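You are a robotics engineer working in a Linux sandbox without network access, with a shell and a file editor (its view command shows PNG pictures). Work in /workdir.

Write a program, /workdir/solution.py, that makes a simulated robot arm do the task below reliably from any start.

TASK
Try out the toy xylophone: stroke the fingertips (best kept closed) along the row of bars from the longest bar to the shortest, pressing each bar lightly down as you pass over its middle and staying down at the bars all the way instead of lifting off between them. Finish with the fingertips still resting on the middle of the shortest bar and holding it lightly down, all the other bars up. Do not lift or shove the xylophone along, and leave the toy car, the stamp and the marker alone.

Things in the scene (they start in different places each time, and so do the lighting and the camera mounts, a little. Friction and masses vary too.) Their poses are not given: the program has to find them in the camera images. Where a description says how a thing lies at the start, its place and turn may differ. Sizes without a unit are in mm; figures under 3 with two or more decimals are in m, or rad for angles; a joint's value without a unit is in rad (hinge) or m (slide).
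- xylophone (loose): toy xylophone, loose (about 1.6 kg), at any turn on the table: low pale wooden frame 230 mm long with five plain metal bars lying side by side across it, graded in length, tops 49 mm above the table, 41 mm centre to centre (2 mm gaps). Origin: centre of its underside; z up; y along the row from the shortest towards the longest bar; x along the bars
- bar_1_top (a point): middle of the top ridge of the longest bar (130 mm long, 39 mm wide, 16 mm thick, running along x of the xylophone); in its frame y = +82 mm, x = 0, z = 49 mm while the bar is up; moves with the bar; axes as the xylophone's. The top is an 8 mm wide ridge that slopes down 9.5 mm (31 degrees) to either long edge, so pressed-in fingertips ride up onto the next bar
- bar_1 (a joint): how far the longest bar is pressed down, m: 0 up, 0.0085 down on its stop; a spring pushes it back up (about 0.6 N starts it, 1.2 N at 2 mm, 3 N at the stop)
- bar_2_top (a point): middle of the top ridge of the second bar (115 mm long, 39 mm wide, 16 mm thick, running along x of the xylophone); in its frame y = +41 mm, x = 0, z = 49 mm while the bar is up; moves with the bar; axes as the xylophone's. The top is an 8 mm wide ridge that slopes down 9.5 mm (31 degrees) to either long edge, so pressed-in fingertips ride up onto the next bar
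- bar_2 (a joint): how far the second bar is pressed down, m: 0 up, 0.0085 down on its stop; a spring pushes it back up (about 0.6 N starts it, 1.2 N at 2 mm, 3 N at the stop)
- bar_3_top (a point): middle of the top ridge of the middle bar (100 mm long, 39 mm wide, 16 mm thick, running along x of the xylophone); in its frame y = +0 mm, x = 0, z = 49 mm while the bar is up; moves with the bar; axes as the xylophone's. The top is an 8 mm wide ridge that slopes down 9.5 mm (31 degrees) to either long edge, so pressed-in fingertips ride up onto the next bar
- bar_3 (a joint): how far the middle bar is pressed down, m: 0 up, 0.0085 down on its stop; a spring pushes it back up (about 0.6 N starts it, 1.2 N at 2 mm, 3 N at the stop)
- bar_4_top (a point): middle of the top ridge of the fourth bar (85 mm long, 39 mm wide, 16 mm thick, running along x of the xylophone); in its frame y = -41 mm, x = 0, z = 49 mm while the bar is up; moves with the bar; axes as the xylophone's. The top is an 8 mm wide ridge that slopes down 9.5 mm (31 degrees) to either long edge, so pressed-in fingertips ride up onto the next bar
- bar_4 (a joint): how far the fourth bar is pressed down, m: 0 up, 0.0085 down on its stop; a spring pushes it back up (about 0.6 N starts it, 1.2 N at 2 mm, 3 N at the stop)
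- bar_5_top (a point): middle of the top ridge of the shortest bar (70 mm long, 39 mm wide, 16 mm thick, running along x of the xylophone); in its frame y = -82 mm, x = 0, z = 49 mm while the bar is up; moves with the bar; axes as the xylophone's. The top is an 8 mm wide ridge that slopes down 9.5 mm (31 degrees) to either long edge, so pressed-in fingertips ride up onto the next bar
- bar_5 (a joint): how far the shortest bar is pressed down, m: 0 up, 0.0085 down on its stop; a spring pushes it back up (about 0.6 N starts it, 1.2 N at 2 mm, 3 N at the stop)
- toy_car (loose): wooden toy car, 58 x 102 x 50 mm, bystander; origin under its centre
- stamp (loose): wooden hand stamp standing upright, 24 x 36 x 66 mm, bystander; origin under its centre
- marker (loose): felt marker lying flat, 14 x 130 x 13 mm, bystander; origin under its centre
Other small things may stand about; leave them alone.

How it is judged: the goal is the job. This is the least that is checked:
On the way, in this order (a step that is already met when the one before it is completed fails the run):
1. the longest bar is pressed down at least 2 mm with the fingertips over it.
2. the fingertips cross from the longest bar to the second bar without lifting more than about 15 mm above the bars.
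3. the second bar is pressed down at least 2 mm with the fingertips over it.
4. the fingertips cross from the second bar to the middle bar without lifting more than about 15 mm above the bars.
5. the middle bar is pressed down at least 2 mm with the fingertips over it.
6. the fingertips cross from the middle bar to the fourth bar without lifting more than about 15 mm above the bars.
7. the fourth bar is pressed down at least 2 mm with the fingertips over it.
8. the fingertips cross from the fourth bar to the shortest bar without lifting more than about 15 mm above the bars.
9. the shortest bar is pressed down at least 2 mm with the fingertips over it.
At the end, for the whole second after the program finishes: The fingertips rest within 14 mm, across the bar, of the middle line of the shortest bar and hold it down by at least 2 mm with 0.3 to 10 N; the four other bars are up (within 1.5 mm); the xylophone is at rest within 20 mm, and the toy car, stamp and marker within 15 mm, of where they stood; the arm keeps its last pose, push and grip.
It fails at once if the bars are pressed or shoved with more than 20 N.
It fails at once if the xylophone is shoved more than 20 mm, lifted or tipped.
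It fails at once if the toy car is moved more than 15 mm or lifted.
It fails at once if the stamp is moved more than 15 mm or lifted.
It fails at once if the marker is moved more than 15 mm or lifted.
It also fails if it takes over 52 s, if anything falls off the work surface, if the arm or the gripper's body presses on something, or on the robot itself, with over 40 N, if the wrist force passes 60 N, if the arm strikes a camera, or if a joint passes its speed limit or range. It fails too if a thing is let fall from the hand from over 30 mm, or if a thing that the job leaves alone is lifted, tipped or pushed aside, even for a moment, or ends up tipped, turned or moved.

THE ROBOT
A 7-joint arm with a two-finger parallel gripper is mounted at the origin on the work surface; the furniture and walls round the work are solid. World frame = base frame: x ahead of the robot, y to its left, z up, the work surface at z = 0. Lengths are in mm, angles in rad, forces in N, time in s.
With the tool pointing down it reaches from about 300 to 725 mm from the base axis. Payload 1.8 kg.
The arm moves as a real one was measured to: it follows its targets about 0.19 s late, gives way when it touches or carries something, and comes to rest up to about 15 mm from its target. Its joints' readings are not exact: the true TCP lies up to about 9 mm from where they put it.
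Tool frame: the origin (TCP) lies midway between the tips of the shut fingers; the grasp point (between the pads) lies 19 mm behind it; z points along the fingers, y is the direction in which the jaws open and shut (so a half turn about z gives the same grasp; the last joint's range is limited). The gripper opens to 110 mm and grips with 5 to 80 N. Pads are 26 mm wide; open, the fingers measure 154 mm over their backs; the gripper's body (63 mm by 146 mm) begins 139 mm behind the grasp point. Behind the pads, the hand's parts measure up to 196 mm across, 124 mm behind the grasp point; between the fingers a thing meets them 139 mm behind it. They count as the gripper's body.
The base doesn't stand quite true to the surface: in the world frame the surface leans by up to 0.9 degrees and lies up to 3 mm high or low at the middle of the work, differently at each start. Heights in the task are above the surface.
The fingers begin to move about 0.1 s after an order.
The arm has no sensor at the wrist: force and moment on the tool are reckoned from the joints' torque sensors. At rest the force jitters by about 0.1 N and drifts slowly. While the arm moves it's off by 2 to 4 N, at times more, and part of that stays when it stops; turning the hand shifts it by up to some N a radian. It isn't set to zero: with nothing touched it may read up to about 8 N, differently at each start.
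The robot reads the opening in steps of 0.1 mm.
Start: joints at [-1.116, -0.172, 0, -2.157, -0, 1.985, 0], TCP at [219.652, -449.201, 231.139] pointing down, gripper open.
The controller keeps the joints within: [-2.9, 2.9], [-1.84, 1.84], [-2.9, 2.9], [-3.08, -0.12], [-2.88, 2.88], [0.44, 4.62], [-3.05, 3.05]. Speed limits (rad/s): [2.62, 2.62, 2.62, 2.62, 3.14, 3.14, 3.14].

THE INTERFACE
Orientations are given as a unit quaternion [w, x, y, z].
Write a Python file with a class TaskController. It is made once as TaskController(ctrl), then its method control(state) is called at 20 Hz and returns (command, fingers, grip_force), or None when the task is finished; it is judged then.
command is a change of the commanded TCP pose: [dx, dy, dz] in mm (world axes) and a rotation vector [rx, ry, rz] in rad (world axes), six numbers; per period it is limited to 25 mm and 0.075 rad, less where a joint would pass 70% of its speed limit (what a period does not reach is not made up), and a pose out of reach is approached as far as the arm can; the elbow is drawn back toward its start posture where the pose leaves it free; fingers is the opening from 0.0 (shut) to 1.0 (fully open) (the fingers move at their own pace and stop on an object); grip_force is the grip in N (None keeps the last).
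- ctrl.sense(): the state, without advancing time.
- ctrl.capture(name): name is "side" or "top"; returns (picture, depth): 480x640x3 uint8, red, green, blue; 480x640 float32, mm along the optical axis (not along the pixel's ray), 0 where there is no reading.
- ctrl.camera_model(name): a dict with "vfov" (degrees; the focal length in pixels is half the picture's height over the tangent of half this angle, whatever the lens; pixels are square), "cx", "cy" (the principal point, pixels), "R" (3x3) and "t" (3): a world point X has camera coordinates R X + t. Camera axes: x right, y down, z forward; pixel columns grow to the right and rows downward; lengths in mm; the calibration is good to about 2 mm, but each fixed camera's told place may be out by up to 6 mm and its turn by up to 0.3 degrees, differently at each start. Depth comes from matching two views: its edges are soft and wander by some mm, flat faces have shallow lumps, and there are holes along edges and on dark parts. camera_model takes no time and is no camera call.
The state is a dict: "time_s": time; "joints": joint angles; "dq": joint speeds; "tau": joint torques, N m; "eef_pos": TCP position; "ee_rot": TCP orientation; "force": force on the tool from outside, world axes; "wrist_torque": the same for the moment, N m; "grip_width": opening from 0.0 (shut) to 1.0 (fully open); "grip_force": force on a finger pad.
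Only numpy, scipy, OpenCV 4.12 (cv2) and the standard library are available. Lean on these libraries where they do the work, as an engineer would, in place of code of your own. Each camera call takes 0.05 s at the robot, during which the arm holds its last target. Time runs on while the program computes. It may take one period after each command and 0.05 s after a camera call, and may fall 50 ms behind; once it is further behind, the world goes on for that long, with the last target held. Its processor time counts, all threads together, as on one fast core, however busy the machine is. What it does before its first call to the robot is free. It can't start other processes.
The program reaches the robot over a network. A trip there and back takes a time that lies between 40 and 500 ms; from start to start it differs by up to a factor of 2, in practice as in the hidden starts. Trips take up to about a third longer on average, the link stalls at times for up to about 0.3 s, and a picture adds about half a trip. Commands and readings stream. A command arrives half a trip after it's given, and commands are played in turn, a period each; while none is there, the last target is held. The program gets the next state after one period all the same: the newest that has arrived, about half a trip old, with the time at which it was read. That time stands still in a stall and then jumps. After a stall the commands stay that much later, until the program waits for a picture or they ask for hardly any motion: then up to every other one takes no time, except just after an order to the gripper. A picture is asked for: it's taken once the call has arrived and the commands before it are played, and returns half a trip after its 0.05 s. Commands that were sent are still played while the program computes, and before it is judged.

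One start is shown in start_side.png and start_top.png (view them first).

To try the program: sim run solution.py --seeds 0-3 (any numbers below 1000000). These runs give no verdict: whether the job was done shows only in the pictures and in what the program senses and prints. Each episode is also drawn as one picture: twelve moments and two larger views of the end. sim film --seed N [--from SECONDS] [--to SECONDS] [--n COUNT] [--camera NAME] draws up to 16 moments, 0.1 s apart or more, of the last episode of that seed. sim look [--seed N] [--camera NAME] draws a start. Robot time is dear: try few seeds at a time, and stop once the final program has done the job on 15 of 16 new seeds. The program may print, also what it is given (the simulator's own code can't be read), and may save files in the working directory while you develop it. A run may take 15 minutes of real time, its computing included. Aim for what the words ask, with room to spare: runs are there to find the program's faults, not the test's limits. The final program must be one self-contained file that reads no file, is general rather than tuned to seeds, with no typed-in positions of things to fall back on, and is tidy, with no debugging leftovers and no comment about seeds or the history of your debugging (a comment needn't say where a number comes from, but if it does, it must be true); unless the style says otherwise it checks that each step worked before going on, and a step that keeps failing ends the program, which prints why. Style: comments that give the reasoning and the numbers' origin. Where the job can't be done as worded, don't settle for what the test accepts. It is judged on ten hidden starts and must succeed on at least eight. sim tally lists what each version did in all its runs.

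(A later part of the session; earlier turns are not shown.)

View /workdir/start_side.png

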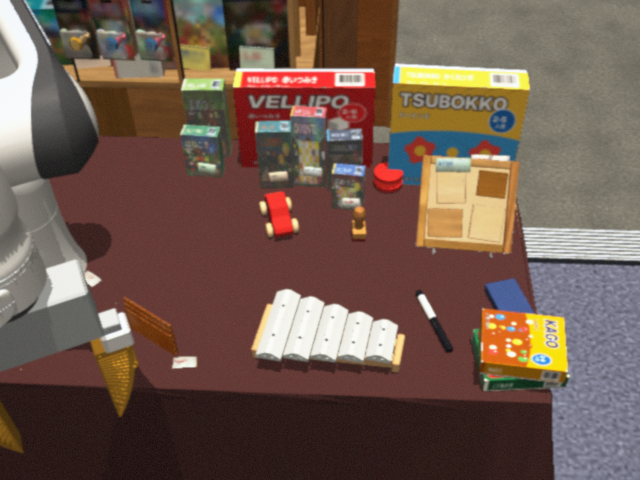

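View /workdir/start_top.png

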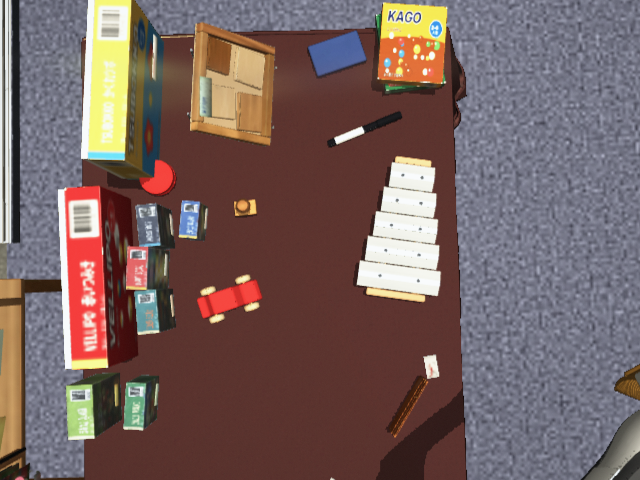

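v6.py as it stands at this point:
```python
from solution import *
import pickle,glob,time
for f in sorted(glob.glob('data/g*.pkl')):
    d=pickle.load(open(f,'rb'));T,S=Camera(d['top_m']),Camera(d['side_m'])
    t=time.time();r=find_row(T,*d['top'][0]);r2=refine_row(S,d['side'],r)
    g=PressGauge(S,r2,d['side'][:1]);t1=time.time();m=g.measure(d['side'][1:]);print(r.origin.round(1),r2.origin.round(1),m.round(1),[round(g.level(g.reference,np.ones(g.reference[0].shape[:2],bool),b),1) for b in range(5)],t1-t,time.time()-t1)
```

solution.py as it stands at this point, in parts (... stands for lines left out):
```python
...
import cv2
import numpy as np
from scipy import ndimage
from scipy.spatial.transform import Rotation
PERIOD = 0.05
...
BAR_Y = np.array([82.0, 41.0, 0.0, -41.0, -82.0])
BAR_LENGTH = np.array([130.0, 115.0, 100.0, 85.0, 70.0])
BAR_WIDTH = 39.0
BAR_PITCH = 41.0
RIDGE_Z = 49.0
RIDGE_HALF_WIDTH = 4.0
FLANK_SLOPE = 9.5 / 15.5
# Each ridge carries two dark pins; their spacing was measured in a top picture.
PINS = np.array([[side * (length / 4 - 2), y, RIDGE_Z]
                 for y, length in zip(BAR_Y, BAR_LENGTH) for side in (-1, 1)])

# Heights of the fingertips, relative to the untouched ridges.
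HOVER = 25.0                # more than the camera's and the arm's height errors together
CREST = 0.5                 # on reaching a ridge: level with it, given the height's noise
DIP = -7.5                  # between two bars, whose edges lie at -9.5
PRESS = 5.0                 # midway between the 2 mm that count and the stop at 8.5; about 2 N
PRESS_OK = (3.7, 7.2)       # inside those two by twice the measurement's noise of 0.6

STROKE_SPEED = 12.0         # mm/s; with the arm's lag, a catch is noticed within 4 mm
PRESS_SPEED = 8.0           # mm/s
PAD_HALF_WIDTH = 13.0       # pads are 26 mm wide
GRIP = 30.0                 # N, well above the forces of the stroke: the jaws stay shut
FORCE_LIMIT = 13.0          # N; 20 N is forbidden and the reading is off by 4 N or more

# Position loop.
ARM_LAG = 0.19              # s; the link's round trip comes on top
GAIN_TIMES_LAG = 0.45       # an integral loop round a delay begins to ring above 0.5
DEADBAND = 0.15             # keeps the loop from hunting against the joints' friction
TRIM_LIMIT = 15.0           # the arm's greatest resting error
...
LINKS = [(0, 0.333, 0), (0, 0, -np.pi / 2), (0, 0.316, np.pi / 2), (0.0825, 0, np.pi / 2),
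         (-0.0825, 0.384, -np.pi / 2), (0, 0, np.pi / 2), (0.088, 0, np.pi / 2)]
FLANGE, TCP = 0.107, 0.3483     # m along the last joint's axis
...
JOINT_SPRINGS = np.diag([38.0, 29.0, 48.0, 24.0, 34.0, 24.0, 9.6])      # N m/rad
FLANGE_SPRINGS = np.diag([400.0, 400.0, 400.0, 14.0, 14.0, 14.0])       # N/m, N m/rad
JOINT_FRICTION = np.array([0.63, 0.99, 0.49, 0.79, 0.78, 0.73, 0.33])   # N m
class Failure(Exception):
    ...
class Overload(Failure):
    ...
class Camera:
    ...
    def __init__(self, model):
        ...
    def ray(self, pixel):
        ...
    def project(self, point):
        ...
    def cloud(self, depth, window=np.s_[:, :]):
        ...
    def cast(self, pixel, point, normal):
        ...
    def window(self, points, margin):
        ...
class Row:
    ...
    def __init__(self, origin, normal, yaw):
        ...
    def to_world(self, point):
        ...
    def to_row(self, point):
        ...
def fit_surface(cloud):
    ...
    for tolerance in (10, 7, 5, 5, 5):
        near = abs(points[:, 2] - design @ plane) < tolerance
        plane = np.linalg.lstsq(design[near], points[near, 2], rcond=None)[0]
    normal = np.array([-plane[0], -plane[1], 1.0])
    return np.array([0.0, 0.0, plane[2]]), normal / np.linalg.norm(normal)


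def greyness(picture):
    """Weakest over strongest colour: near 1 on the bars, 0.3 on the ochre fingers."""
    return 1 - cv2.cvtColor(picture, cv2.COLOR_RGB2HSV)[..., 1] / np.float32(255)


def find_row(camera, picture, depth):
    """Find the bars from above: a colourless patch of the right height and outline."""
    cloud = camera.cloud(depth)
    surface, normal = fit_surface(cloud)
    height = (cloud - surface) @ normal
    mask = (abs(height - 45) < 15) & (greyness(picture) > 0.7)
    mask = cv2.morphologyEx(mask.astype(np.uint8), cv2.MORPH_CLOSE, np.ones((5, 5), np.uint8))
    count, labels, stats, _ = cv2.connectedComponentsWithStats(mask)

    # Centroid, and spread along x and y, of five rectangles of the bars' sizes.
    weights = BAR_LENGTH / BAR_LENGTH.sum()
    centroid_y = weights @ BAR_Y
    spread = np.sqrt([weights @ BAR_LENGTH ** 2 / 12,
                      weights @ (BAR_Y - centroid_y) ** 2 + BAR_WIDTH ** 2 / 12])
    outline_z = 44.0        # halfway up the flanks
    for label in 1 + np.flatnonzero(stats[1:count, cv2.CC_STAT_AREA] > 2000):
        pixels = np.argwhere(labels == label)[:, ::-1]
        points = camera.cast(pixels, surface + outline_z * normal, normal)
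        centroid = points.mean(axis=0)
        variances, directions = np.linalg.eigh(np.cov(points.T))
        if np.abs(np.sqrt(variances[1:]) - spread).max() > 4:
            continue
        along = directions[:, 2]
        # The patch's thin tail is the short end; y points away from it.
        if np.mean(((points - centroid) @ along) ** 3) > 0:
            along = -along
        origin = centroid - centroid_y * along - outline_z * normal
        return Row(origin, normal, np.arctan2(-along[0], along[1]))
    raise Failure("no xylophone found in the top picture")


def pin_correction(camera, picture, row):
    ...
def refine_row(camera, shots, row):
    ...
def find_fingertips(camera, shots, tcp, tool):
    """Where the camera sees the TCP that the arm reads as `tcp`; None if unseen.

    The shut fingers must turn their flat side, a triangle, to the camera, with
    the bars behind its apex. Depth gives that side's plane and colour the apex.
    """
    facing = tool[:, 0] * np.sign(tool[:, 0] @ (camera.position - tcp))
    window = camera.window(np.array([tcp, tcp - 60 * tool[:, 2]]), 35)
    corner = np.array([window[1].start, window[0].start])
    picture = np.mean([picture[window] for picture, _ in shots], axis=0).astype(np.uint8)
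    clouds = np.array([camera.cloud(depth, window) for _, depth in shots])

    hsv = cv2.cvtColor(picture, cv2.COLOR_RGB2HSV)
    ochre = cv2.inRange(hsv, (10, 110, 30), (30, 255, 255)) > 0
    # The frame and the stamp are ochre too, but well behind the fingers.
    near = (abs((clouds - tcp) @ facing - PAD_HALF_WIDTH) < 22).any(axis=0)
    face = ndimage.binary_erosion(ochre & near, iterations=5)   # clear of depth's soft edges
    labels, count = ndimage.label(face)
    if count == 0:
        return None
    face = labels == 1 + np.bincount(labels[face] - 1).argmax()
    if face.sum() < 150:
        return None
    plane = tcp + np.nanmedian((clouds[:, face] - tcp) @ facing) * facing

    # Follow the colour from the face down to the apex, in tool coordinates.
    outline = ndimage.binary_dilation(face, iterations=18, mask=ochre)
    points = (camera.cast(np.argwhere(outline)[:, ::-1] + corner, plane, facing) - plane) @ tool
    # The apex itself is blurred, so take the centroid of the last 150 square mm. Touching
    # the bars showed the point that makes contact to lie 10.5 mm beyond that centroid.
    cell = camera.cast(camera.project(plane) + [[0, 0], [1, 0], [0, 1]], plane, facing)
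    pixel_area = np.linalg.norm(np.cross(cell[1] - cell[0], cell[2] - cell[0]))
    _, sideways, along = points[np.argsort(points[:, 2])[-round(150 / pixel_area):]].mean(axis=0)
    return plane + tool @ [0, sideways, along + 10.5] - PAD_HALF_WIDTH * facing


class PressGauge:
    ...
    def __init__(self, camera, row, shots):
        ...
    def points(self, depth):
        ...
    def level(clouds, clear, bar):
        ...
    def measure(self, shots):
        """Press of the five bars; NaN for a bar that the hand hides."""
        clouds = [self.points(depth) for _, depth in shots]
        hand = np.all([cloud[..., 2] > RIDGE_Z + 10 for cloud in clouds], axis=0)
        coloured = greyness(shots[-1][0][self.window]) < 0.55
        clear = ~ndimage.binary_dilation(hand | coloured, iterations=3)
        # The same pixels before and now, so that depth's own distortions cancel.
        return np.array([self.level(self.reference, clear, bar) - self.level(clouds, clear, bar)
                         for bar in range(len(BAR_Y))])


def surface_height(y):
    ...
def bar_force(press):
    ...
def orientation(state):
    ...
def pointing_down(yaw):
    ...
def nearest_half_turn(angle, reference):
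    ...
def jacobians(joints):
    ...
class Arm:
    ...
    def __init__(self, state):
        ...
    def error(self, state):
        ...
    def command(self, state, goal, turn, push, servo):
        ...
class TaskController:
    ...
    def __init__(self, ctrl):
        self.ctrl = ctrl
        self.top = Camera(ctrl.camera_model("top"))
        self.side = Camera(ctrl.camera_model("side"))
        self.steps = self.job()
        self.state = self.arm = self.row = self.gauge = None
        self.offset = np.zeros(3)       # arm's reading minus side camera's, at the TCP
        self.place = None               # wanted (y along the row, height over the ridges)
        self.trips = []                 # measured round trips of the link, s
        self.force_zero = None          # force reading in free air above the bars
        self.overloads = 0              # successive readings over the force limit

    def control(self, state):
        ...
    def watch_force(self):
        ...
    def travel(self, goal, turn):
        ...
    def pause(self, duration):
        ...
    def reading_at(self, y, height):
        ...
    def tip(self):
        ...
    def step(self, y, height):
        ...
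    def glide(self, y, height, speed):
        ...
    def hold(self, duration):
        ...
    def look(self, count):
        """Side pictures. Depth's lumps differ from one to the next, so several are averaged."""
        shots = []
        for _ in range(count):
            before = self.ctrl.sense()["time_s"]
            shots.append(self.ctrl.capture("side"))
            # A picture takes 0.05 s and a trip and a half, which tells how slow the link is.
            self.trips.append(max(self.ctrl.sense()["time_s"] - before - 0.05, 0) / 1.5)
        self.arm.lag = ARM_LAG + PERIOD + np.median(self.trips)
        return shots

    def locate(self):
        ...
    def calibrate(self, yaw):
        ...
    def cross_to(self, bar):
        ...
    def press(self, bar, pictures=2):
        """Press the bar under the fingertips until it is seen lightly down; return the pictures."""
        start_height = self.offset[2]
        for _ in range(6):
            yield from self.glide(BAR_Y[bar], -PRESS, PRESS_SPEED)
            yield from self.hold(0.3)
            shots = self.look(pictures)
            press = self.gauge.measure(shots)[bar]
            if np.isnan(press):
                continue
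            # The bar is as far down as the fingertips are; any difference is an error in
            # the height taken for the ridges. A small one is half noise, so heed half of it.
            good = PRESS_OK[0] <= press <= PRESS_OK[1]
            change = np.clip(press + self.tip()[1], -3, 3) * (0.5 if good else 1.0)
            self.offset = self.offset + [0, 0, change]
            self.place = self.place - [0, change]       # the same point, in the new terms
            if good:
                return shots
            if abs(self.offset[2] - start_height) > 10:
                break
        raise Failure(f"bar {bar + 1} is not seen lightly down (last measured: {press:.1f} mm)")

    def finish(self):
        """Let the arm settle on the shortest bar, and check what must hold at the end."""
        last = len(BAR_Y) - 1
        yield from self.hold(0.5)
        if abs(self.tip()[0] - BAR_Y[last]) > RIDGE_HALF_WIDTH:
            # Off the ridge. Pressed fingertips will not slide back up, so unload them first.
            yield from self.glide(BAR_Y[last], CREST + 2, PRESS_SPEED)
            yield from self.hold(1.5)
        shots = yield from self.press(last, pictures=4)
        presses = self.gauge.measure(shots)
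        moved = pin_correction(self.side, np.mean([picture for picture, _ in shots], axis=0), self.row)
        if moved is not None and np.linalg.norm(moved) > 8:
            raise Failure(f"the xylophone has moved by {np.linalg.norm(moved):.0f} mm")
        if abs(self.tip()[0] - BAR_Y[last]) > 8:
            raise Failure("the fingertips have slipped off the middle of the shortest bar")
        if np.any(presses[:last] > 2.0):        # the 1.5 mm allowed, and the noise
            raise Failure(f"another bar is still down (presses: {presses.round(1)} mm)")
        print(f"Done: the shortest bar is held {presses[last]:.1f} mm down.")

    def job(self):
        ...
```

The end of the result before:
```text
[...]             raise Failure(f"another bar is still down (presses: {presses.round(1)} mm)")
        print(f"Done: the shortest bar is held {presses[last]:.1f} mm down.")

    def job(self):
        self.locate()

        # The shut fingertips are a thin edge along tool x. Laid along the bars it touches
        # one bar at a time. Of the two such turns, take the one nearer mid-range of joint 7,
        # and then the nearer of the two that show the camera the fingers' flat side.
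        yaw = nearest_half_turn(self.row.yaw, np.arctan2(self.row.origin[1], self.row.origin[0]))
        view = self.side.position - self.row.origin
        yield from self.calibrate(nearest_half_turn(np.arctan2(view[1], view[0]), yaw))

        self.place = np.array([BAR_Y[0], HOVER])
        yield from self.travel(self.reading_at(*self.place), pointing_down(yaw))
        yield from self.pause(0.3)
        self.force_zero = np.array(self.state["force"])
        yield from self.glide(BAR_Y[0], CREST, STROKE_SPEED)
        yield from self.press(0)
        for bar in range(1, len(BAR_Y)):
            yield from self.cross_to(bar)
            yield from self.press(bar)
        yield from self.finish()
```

```bash
cd /workdir; cat > v9.py <<'E'
from solution import *
import pickle
for k in(1648,1335):
    d=pickle.load(open('data/r_%d.pkl'%k,'rb'));cam=Camera(d['side']);i,st,sh,o=d['pics'][1]
    u,v=cam.project(st['eef_pos']-o).astype(int);hsv=cv2.cvtColor(np.mean([s[0] for s in sh],0).astype('u1'),cv2.COLOR_RGB2HSV)
    print(k,hsv[v-40:v+2:3,u,:].T)
d=pickle.load(open('data/g3_507.pkl','rb'));cam=Camera(d['top_m']);P=cam.cloud(cv2.medianBlur(d['top'][0][1],5)).reshape(-1,3)
P=P[(P[:,0]>350)&(P[:,0]<800)&(P[:,1]>-250)]
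for h in(80,110,140,170,200):
    Q=P[P[:,2]>h];print(h,[int(Q[(Q[:,0]>x)&(Q[:,0]<x+50)&(Q[:,1]>0),1].min(initial=999)) for x in range(350,800,50)])
E
python3 v9.py
```

View /workdir/pics/film_18_11.png

View /workdir/p1648.png

```text
1648 [[ 16  16  16  16  16  16  16  16  16  16  16  16  16  16]
 [150 150 157 154 158 149 149 143 142 141 135 134 135 103]
 [156 161 169 166 176 164 166 157 165 166 155 160 161 179]]
1335 [[ 17  17  17  17  17  17  17  16  17  16  16  16  16  16]
 [162 162 160 157 157 156 154 152 149 147 146 138 142 138]
 [161 161 159 161 161 160 159 158 152 154 155 142 149 146]]
80 [226, 226, 222, 171, 169, 247, 114, 113, 107]
110 [227, 227, 223, 226, 233, 247, 137, 133, 126]
140 [230, 230, 235, 297, 296, 247, 156, 153, 151]
170 [288, 238, 239, 297, 297, 247, 245, 244, 238]
200 [999, 445, 999, 999, 345, 247, 245, 244, 238]
```

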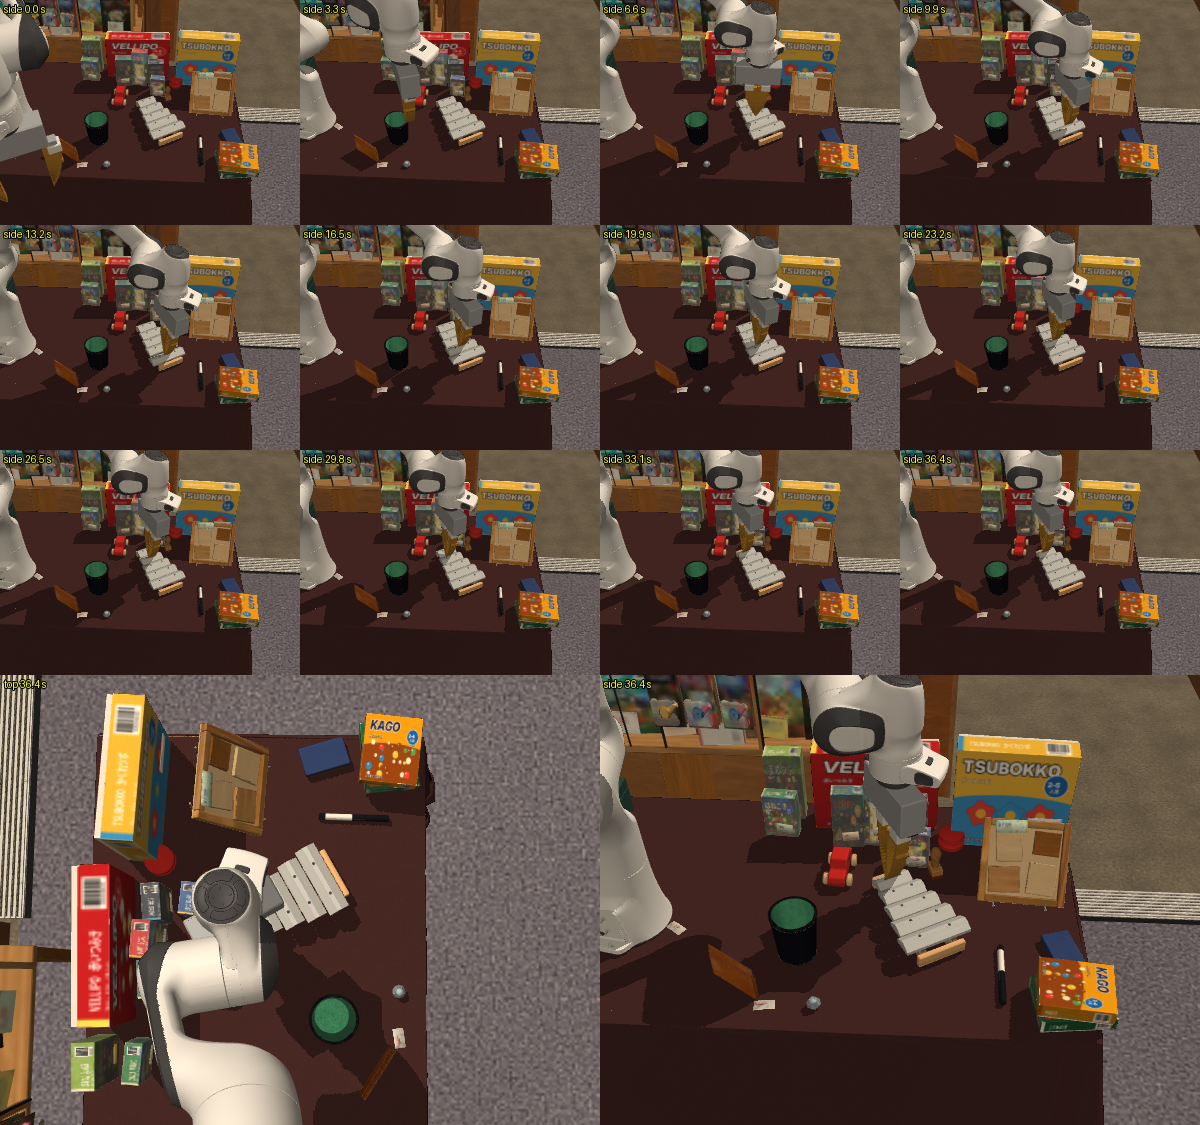

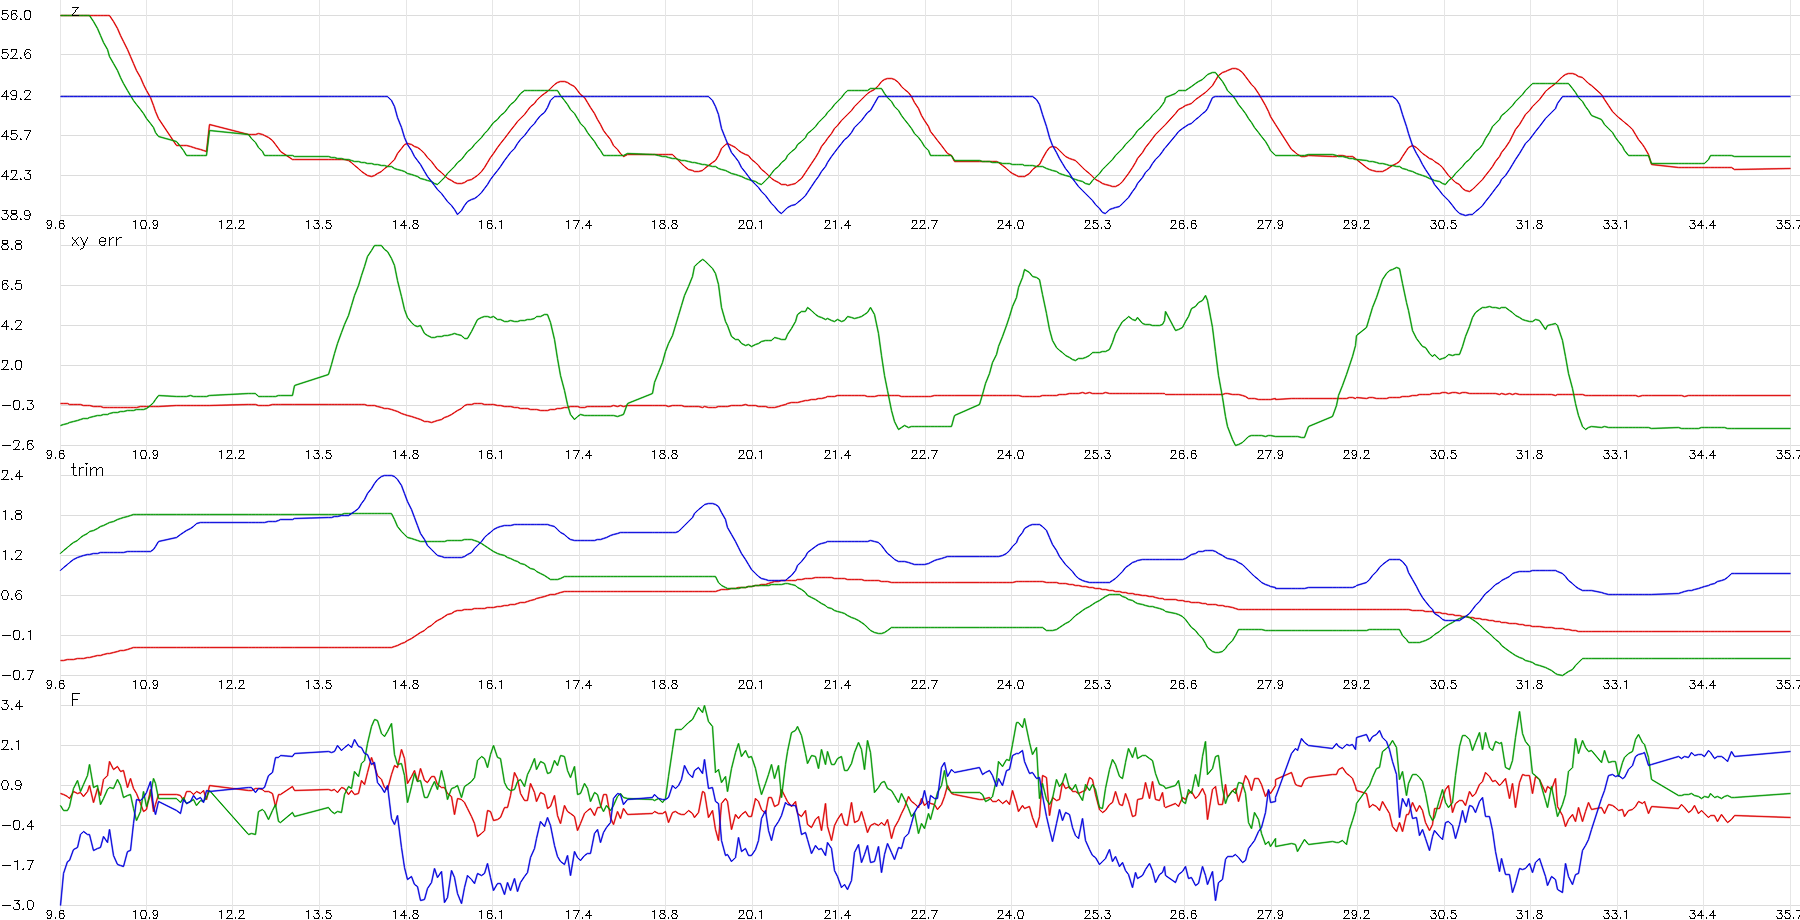

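```bash
cd /workdir; python3 - <<'E'
s=open('solution.py').read()
def rep(a,b):
    global s
    assert s.count(a)==1,a
    s=s.replace(a,b)
rep("(10, 110, 30)","(10, 70, 30)")
rep('''    # Follow the colour from the face down to the apex, in tool coordinates.
''','''    # Follow the colour from the face down to the apex, in tool coordinates. Glare pales
    # the fingers, so their edge is put at a share of their own saturation.
    ochre &= hsv[..., 1] > 0.6 * np.median(hsv[face, 1])
''')
rep('''def greyness(picture):
    """Weakest over strongest colour: near 1 on the bars, 0.3 on the ochre fingers."""
    return 1 - cv2.cvtColor(picture, cv2.COLOR_RGB2HSV)[..., 1] / np.float32(255)''','''def colourless(picture):
    """Mask that takes in the bare metal bars; the fingers' saturation is 130 or more."""
    return cv2.cvtColor(picture, cv2.COLOR_RGB2HSV)[..., 1] < 77''')
rep("(greyness(picture) > 0.7)","colourless(picture)")
rep("greyness(shots[-1][0][self.window]) < 0.55","~colourless(shots[-1][0][self.window])")
rep('''            if good:
                return shots''','''            if good:
                self.pressed[bar] = press
                return shots''')
rep("        self.trips = []  ","        self.pressed = np.zeros(len(BAR_Y))     # how far each bar was seen down\n        self.trips = []  ")
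rep('''        print(f"Done: the shortest bar is held {presses[last]:.1f} mm down.")''','''        shift = "not measurable" if moved is None else f"{np.linalg.norm(moved):.1f} mm"
        print(f"Done. Bars pressed by {self.pressed.round(1)} mm; fingertips "
              f"{abs(self.tip()[0] - BAR_Y[last]):.1f} mm from the middle of the shortest; "
              f"shift of the xylophone: {shift}.")''')
rep("        self.arm.lag = ARM_LAG + PERIOD","        # A command takes one more period to be played.\n        self.arm.lag = ARM_LAG + PERIOD")
rep("HOVER = 25.0                # more than the camera's and the arm's height errors together","HOVER = 25.0                # room for the camera's and the arm's height errors")
rep("PRESS = 5.0                 # midway between the 2 mm that count and the stop at 8.5; about 2 N","\n# Depth of a press: about midway between the 2 mm that count and the stop at 8.5 mm.\nPRESS = 5.0                 # takes about 2 N")
rep("# inside those two by twice","# inside those limits by twice")
rep("STROKE_SPEED = 12.0         # mm/s; with the arm's lag, a catch is noticed within 4 mm","STROKE_SPEED = 12.0         # mm/s; under 4 mm of travel in the 0.3 s it takes to react")
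open('solution.py','w').write(s)
E
cat > v9.py <<'E'
from solution import *
import pickle
for k in(1648,1335):
    d=pickle.load(open('data/r_%d.pkl'%k,'rb'));cam=Camera(d['side']);i,st,sh,o=d['pics'][1]
    print(st['eef_pos']-find_fingertips(cam,sh,st['eef_pos'],orientation(st).as_matrix()))
E
python3 v9.py; python3 v6.py | cut -c1-75; sim run solution.py --seeds 100-103
```

```text
[  7.55324403 -13.51629644   4.96927062]
[ 4.55050174 -5.42979561  1.6797781 ]
[501.2 -56.5   2.8] [506.1 -52.9  -6.6] [ 0.   0.3  0.8 -1.   0.2] [np.floa
[518.4 -61.8   5.5] [512.9 -59.6   0.6] [ 0.2 -1.6 -0.7 -1.3 -0.6] [np.floa
[592.8 -89.2  -3.1] [600.7 -97.3  -6.8] [ 1.3 -0.3 -0.7 -1.6 -0.9] [np.floa
[540.3 -51.    1.2] [539.6 -47.6   1.2] [ 0.5 -0.5  0.4 -0.4  0.7] [np.floa
[ 4.733e+02 -8.680e+01 -2.000e-01] [475.4 -93.    5.2] [-0.9 -1.  -0.4 -1.3
[ 570.  -170.8  -11.6] [ 568.2 -172.8    2.4] [-1.5 -1.6  0.2  0.1 -0. ] [n
seed 100: ran (35.92 s, 0.05 s of it while the program computed)
  peaks (forces smoothed over 0.04 s; joint_speed as a share of its limit): {'wrist_N': 2.75, 'joint_speed': 0.29}
  printed:
    Done. Bars pressed by [6.7 4.2 4.4 5.2 4.5] mm; fingertips 1.8 mm from the middle of the shortest; shift of the xylophone: 0.9 mm.
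seed 101: ran (34.29 s, 0.05 s of it while the program computed)
  peaks (forces smoothed over 0.04 s; joint_speed as a share of its limit): {'wrist_N': 2.81, 'joint_speed': 0.29}
  printed:
    Done. Bars pressed by [5.2 5.1 4.9 4.6 5.3] mm; fingertips 1.3 mm from the middle of the shortest; shift of the xylophone: 0.0 mm.
seed 102: ran (34.94 s, 0.05 s of it while the program computed)
  peaks (forces smoothed over 0.04 s; joint_speed as a share of its limit): {'wrist_N': 2.73, 'joint_speed': 0.23}
  printed:
    Done. Bars pressed by [6.5 5.4 4.4 5.3 5. ] mm; fingertips 1.0 mm from the middle of the shortest; shift of the xylophone: 0.0 mm.
seed 103: ran (36.21 s)
  peaks (forces smoothed over 0.04 s; joint_speed as a share of its limit): {'wrist_N': 2.73, 'joint_speed': 0.37}
  printed:
    Done. Bars pressed by [6.8 5.  5.6 5.  4.4] mm; fingertips 0.3 mm from the middle of the shortest; shift of the xylophone: 0.9 mm.
seed 100 drawn, picture: /workdir/pics/film_22_100.png
seed 101 drawn, picture: /workdir/pics/film_22_101.png
seed 102 drawn, picture: /workdir/pics/film_22_102.png
seed 103 drawn, picture: /workdir/pics/film_22_103.png
4 run
```

```bash
cd /workdir; sim run solution.py --seeds 104-109 | grep -v -e drawn -e printed; sim run solution.py --seeds 110-115 | grep -v -e printed; sim tally
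```

```text
seed 104: ran (33.81 s)
  peaks (forces smoothed over 0.04 s; joint_speed as a share of its limit): {'wrist_N': 2.66, 'joint_speed': 0.23}
    Done. Bars pressed by [6.9 4.8 4.9 3.8 4.2] mm; fingertips 1.3 mm from the middle of the shortest; shift of the xylophone: 0.0 mm.
seed 105: ran (35.97 s)
  peaks (forces smoothed over 0.04 s; joint_speed as a share of its limit): {'wrist_N': 3.25, 'joint_speed': 0.38}
    Done. Bars pressed by [7.1 5.2 6.4 5.3 6.3] mm; fingertips 0.9 mm from the middle of the shortest; shift of the xylophone: 0.0 mm.
seed 106: ran (35.6 s)
  peaks (forces smoothed over 0.04 s; joint_speed as a share of its limit): {'wrist_N': 2.29, 'joint_speed': 0.38}
    Done. Bars pressed by [4.6 4.3 5.4 4.6 5. ] mm; fingertips 0.4 mm from the middle of the shortest; shift of the xylophone: 0.0 mm.
seed 107: ran (35.65 s, 0.05 s of it while the program computed)
  peaks (forces smoothed over 0.04 s; joint_speed as a share of its limit): {'wrist_N': 2.81, 'joint_speed': 0.36}
    Done. Bars pressed by [5.  5.7 6.8 4.1 5.2] mm; fingertips 1.3 mm from the middle of the shortest; shift of the xylophone: 0.6 mm.
seed 108: ran (35.46 s)
  peaks (forces smoothed over 0.04 s; joint_speed as a share of its limit): {'wrist_N': 2.83, 'joint_speed': 0.22}
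    Done. Bars pressed by [6.3 4.6 4.7 4.6 4.5] mm; fingertips 1.0 mm from the middle of the shortest; shift of the xylophone: 0.0 mm.
seed 109: ran (36.83 s, 0.05 s of it while the program computed)
  peaks (forces smoothed over 0.04 s; joint_speed as a share of its limit): {'wrist_N': 3.21, 'joint_speed': 0.28}
    Done. Bars pressed by [5.3 5.5 5.  4.3 5.6] mm; fingertips 1.6 mm from the middle of the shortest; shift of the xylophone: 0.8 mm.
6 run
seed 110: ran (34.68 s, 0.05 s of it while the program computed)
  peaks (forces smoothed over 0.04 s; joint_speed as a share of its limit): {'wrist_N': 2.75, 'joint_speed': 0.39}
    Done. Bars pressed by [5.9 6.3 4.9 4.7 5.3] mm; fingertips 1.5 mm from the middle of the shortest; shift of the xylophone: 0.8 mm.
seed 111: ran (33.39 s)
  peaks (forces smoothed over 0.04 s; joint_speed as a share of its limit): {'wrist_N': 2.82, 'joint_speed': 0.23}
    Done. Bars pressed by [4.5 5.  5.  5.1 6. ] mm; fingertips 1.3 mm from the middle of the shortest; shift of the xylophone: 0.0 mm.
seed 112: ran (35.19 s, 0.06 s of it while the program computed)
  peaks (forces smoothed over 0.04 s; joint_speed as a share of its limit): {'wrist_N': 2.76, 'joint_speed': 0.24}
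    Done. Bars pressed by [6.4 6.4 5.3 5.  6.1] mm; fingertips 2.6 mm from the middle of the shortest; shift of the xylophone: 0.0 mm.
seed 113: ran (35.43 s, 0.05 s of it while the program computed)
  peaks (forces smoothed over 0.04 s; joint_speed as a share of its limit): {'wrist_N': 2.7, 'joint_speed': 0.25}
    Done. Bars pressed by [5.9 6.5 5.3 4.7 4.4] mm; fingertips 2.2 mm from the middle of the shortest; shift of the xylophone: 0.8 mm.
seed 114: ran (33.92 s, 0.07 s of it while the program computed)
  peaks (forces smoothed over 0.04 s; joint_speed as a share of its limit): {'wrist_N': 2.99, 'joint_speed': 0.23}
    Done. Bars pressed by [6.1 4.6 6.8 6.4 5.3] mm; fingertips 0.8 mm from the middle of the shortest; shift of the xylophone: 0.0 mm.
seed 115: ran (32.71 s, 0.06 s of it while the program computed)
  peaks (forces smoothed over 0.04 s; joint_speed as a share of its limit): {'wrist_N': 3.47, 'joint_speed': 0.37}
    Done. Bars pressed by [6.9 6.5 6.2 5.7 5.5] mm; fingertips 0.7 mm from the middle of the shortest; shift of the xylophone: 0.0 mm.
seed 110 drawn, picture: /workdir/pics/film_34_110.png
seed 111 drawn, picture: /workdir/pics/film_34_111.png
seed 112 drawn, picture: /workdir/pics/film_34_112.png
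seed 113 drawn, picture: /workdir/pics/film_34_113.png
seed 114 drawn, picture: /workdir/pics/film_34_114.png
seed 115 drawn, picture: /workdir/pics/film_34_115.png
6 run
version 1, grab.py: 6 runs, on seeds 0-5; peak wrist force 0 N, highest fall 0 mm, largest shift of a thing to be left alone 0 mm
version 2, ex1.py: 1 runs, on seeds 3; peak wrist force 8 N, highest fall 0 mm, largest shift of a thing to be left alone 0 mm
version 3, dev.py: 1 runs, on seeds 3; peak wrist force 11 N, highest fall 0 mm, largest shift of a thing to be left alone 0 mm
version 4, ex2.py: 1 runs, on seeds 1; peak wrist force 1 N, highest fall 0 mm, largest shift of a thing to be left alone 0 mm
version 5, dev.py: 3 runs, on seeds 1-3; peak wrist force 6 N, highest fall 0 mm, largest shift of a thing to be left alone 0 mm
version 6, dev.py: 4 runs, on seeds 0,2,4-5; peak wrist force 5 N, highest fall 0 mm, largest shift of a thing to be left alone 0 mm
version 7, dev.py: 2 runs, on seeds 10-11; peak wrist force 3 N, highest fall 0 mm, largest shift of a thing to be left alone 0 mm
version 8, solution.py as it stands: 16 runs, on seeds 100-115; peak wrist force 4 N, highest fall 0 mm, largest shift of a thing to be left alone 0 mm
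```

View /workdir/pics/film_34_112.png

```bash
cd /workdir; python3 - <<'E'
import cv2,glob,numpy as np
I=[]
for s in range(100,116):
    im=cv2.imread(glob.glob('pics/film_*_%d.png'%s)[0])[675:,600:][150:360,190:490];im=cv2.resize(im,None,fx=1.55,fy=1.55,interpolation=cv2.INTER_CUBIC);cv2.putText(im,str(s),(5,20),0,.7,(0,255,255),2);I.append(im)
cv2.imwrite('t.png',np.vstack([np.hstack(I[i:i+4]) for i in range(0,16,4)]))
E
mkdir -p dev; mv grab.py ex?.py v*.py per.py fit*.py sur.py an.py plot.py dev.py devtail.py P.npy p[0-9]*.png t[0-9]*.png p.png s.png h.png dev/; grep -n -i -E "seed|open\(|pickle" solution.py; ls
```

View /workdir/t.png

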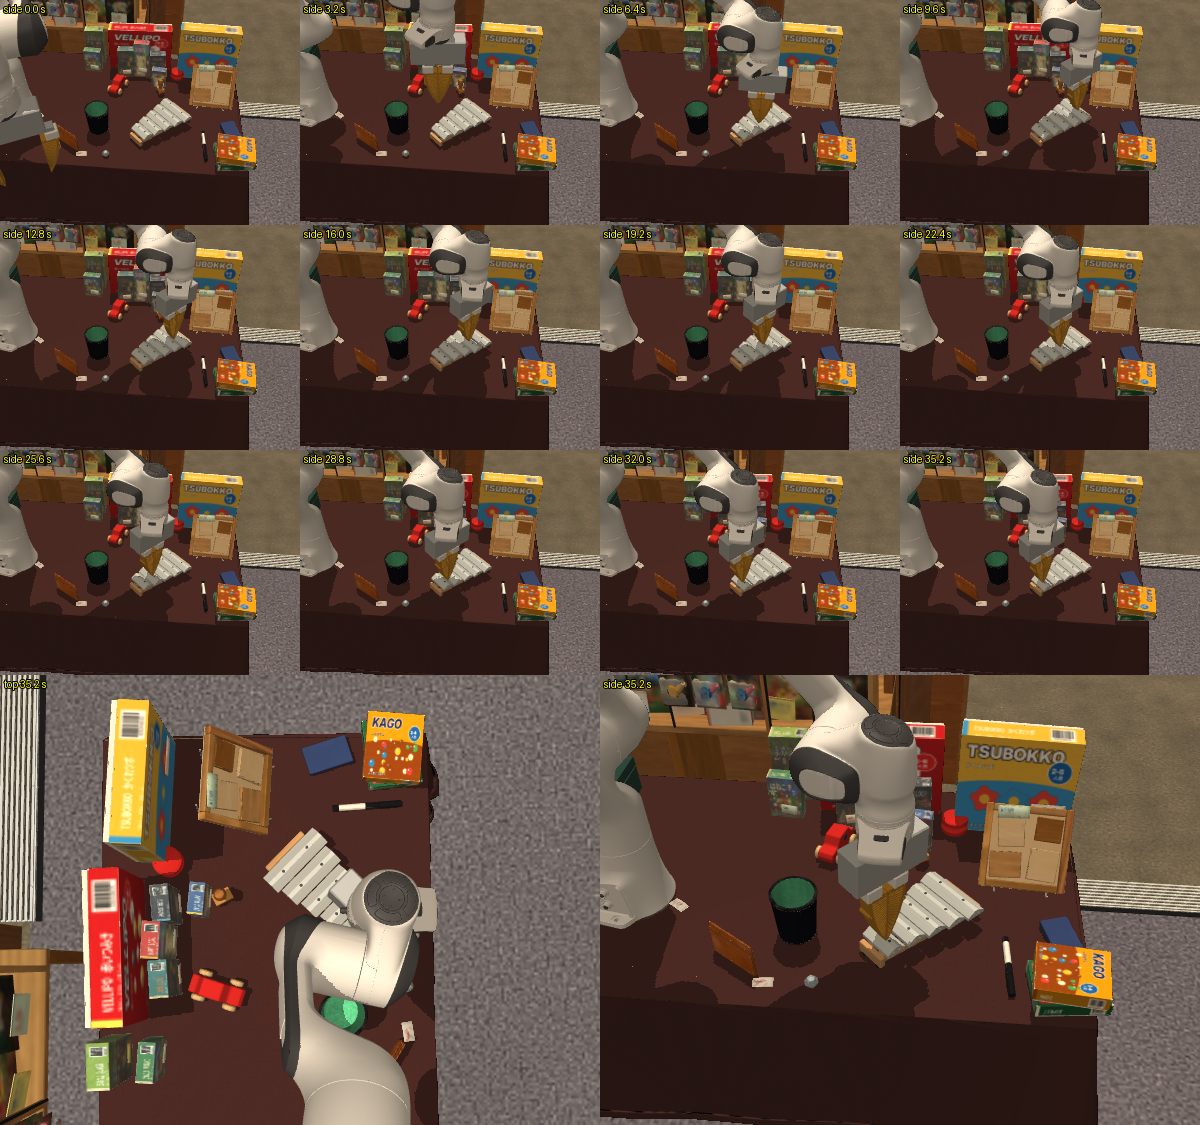

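```text
data
dev
pics
solution.py
start_side.png
start_top.png
t.png
```

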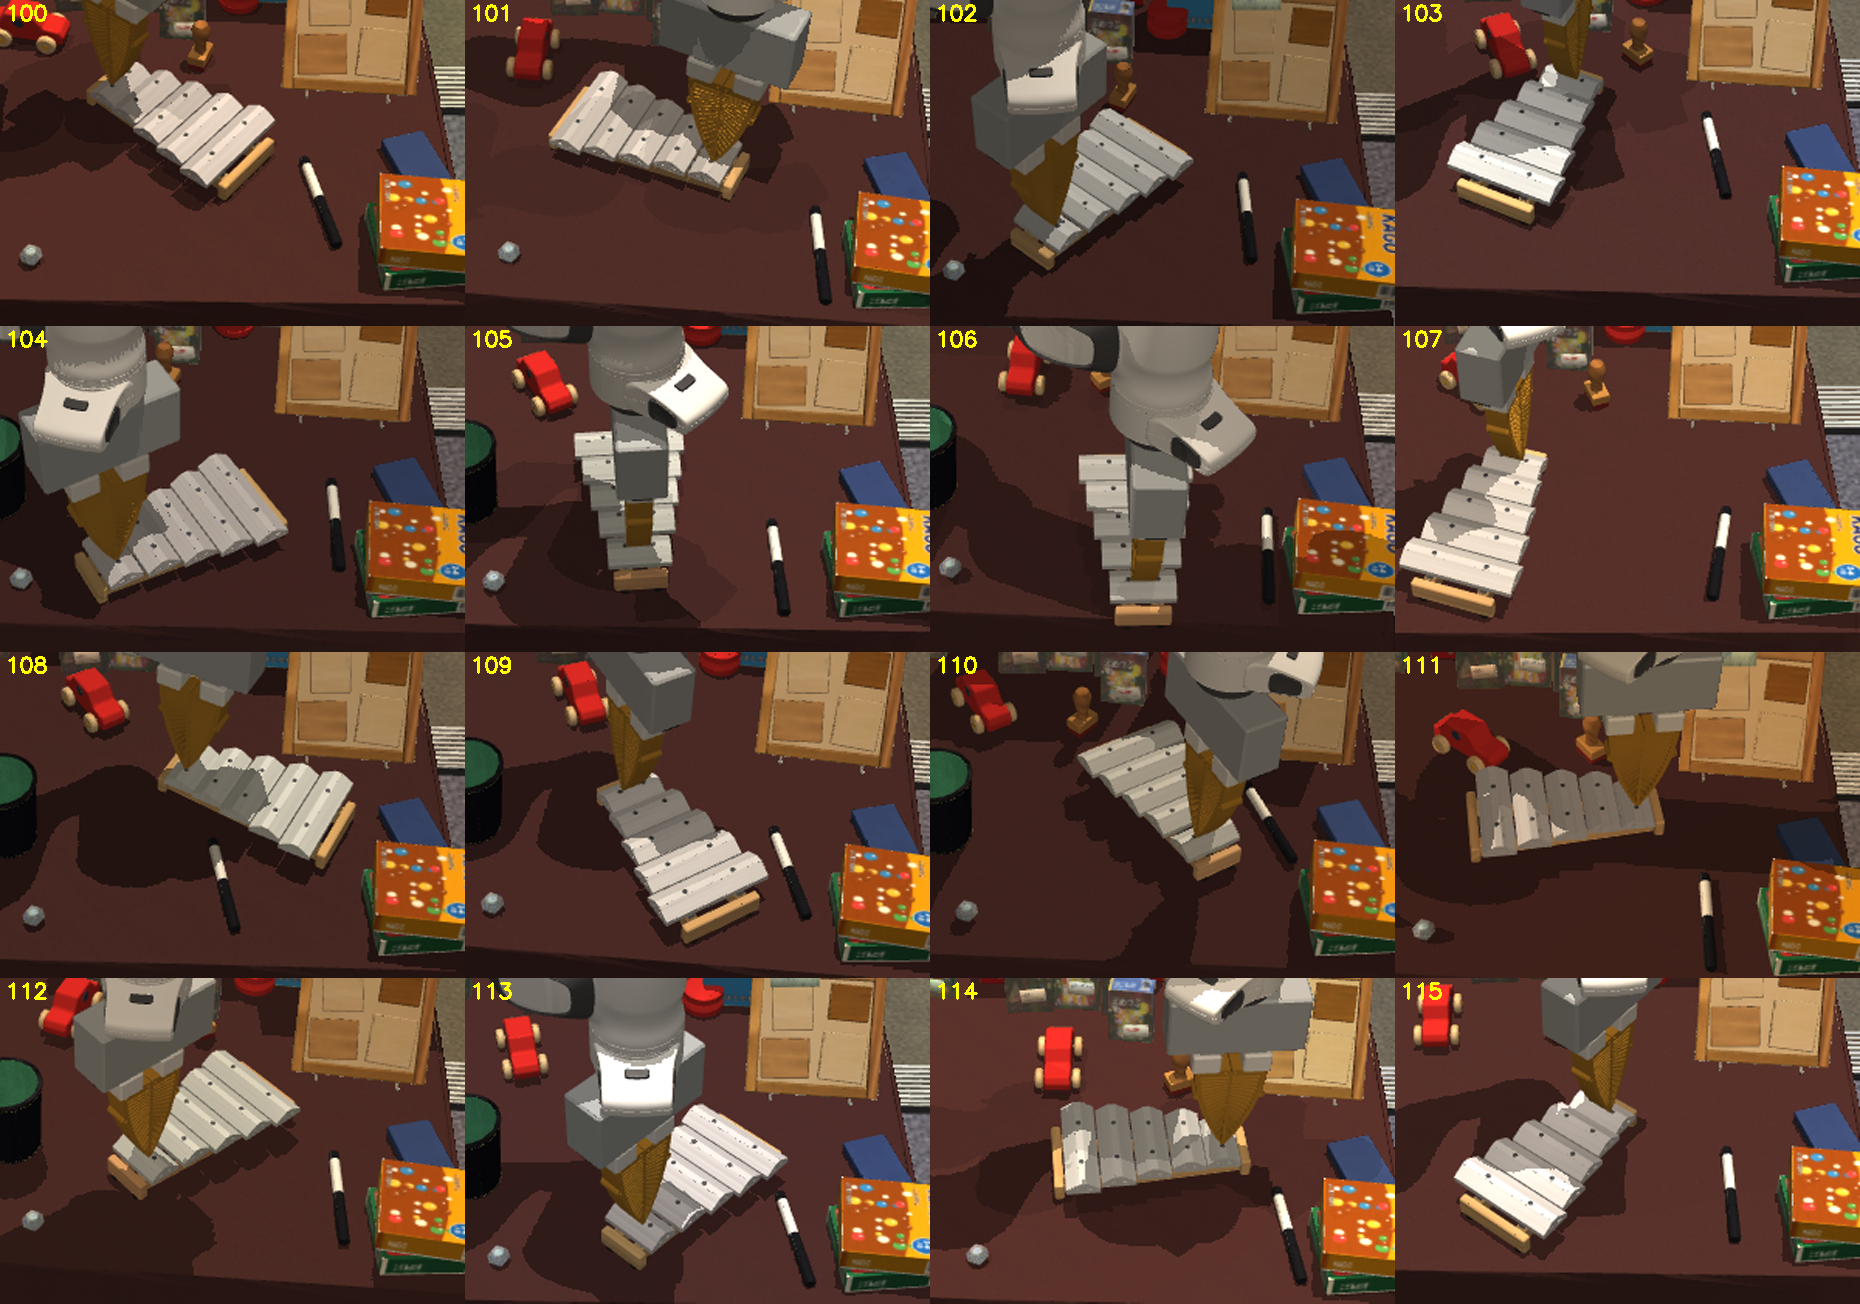

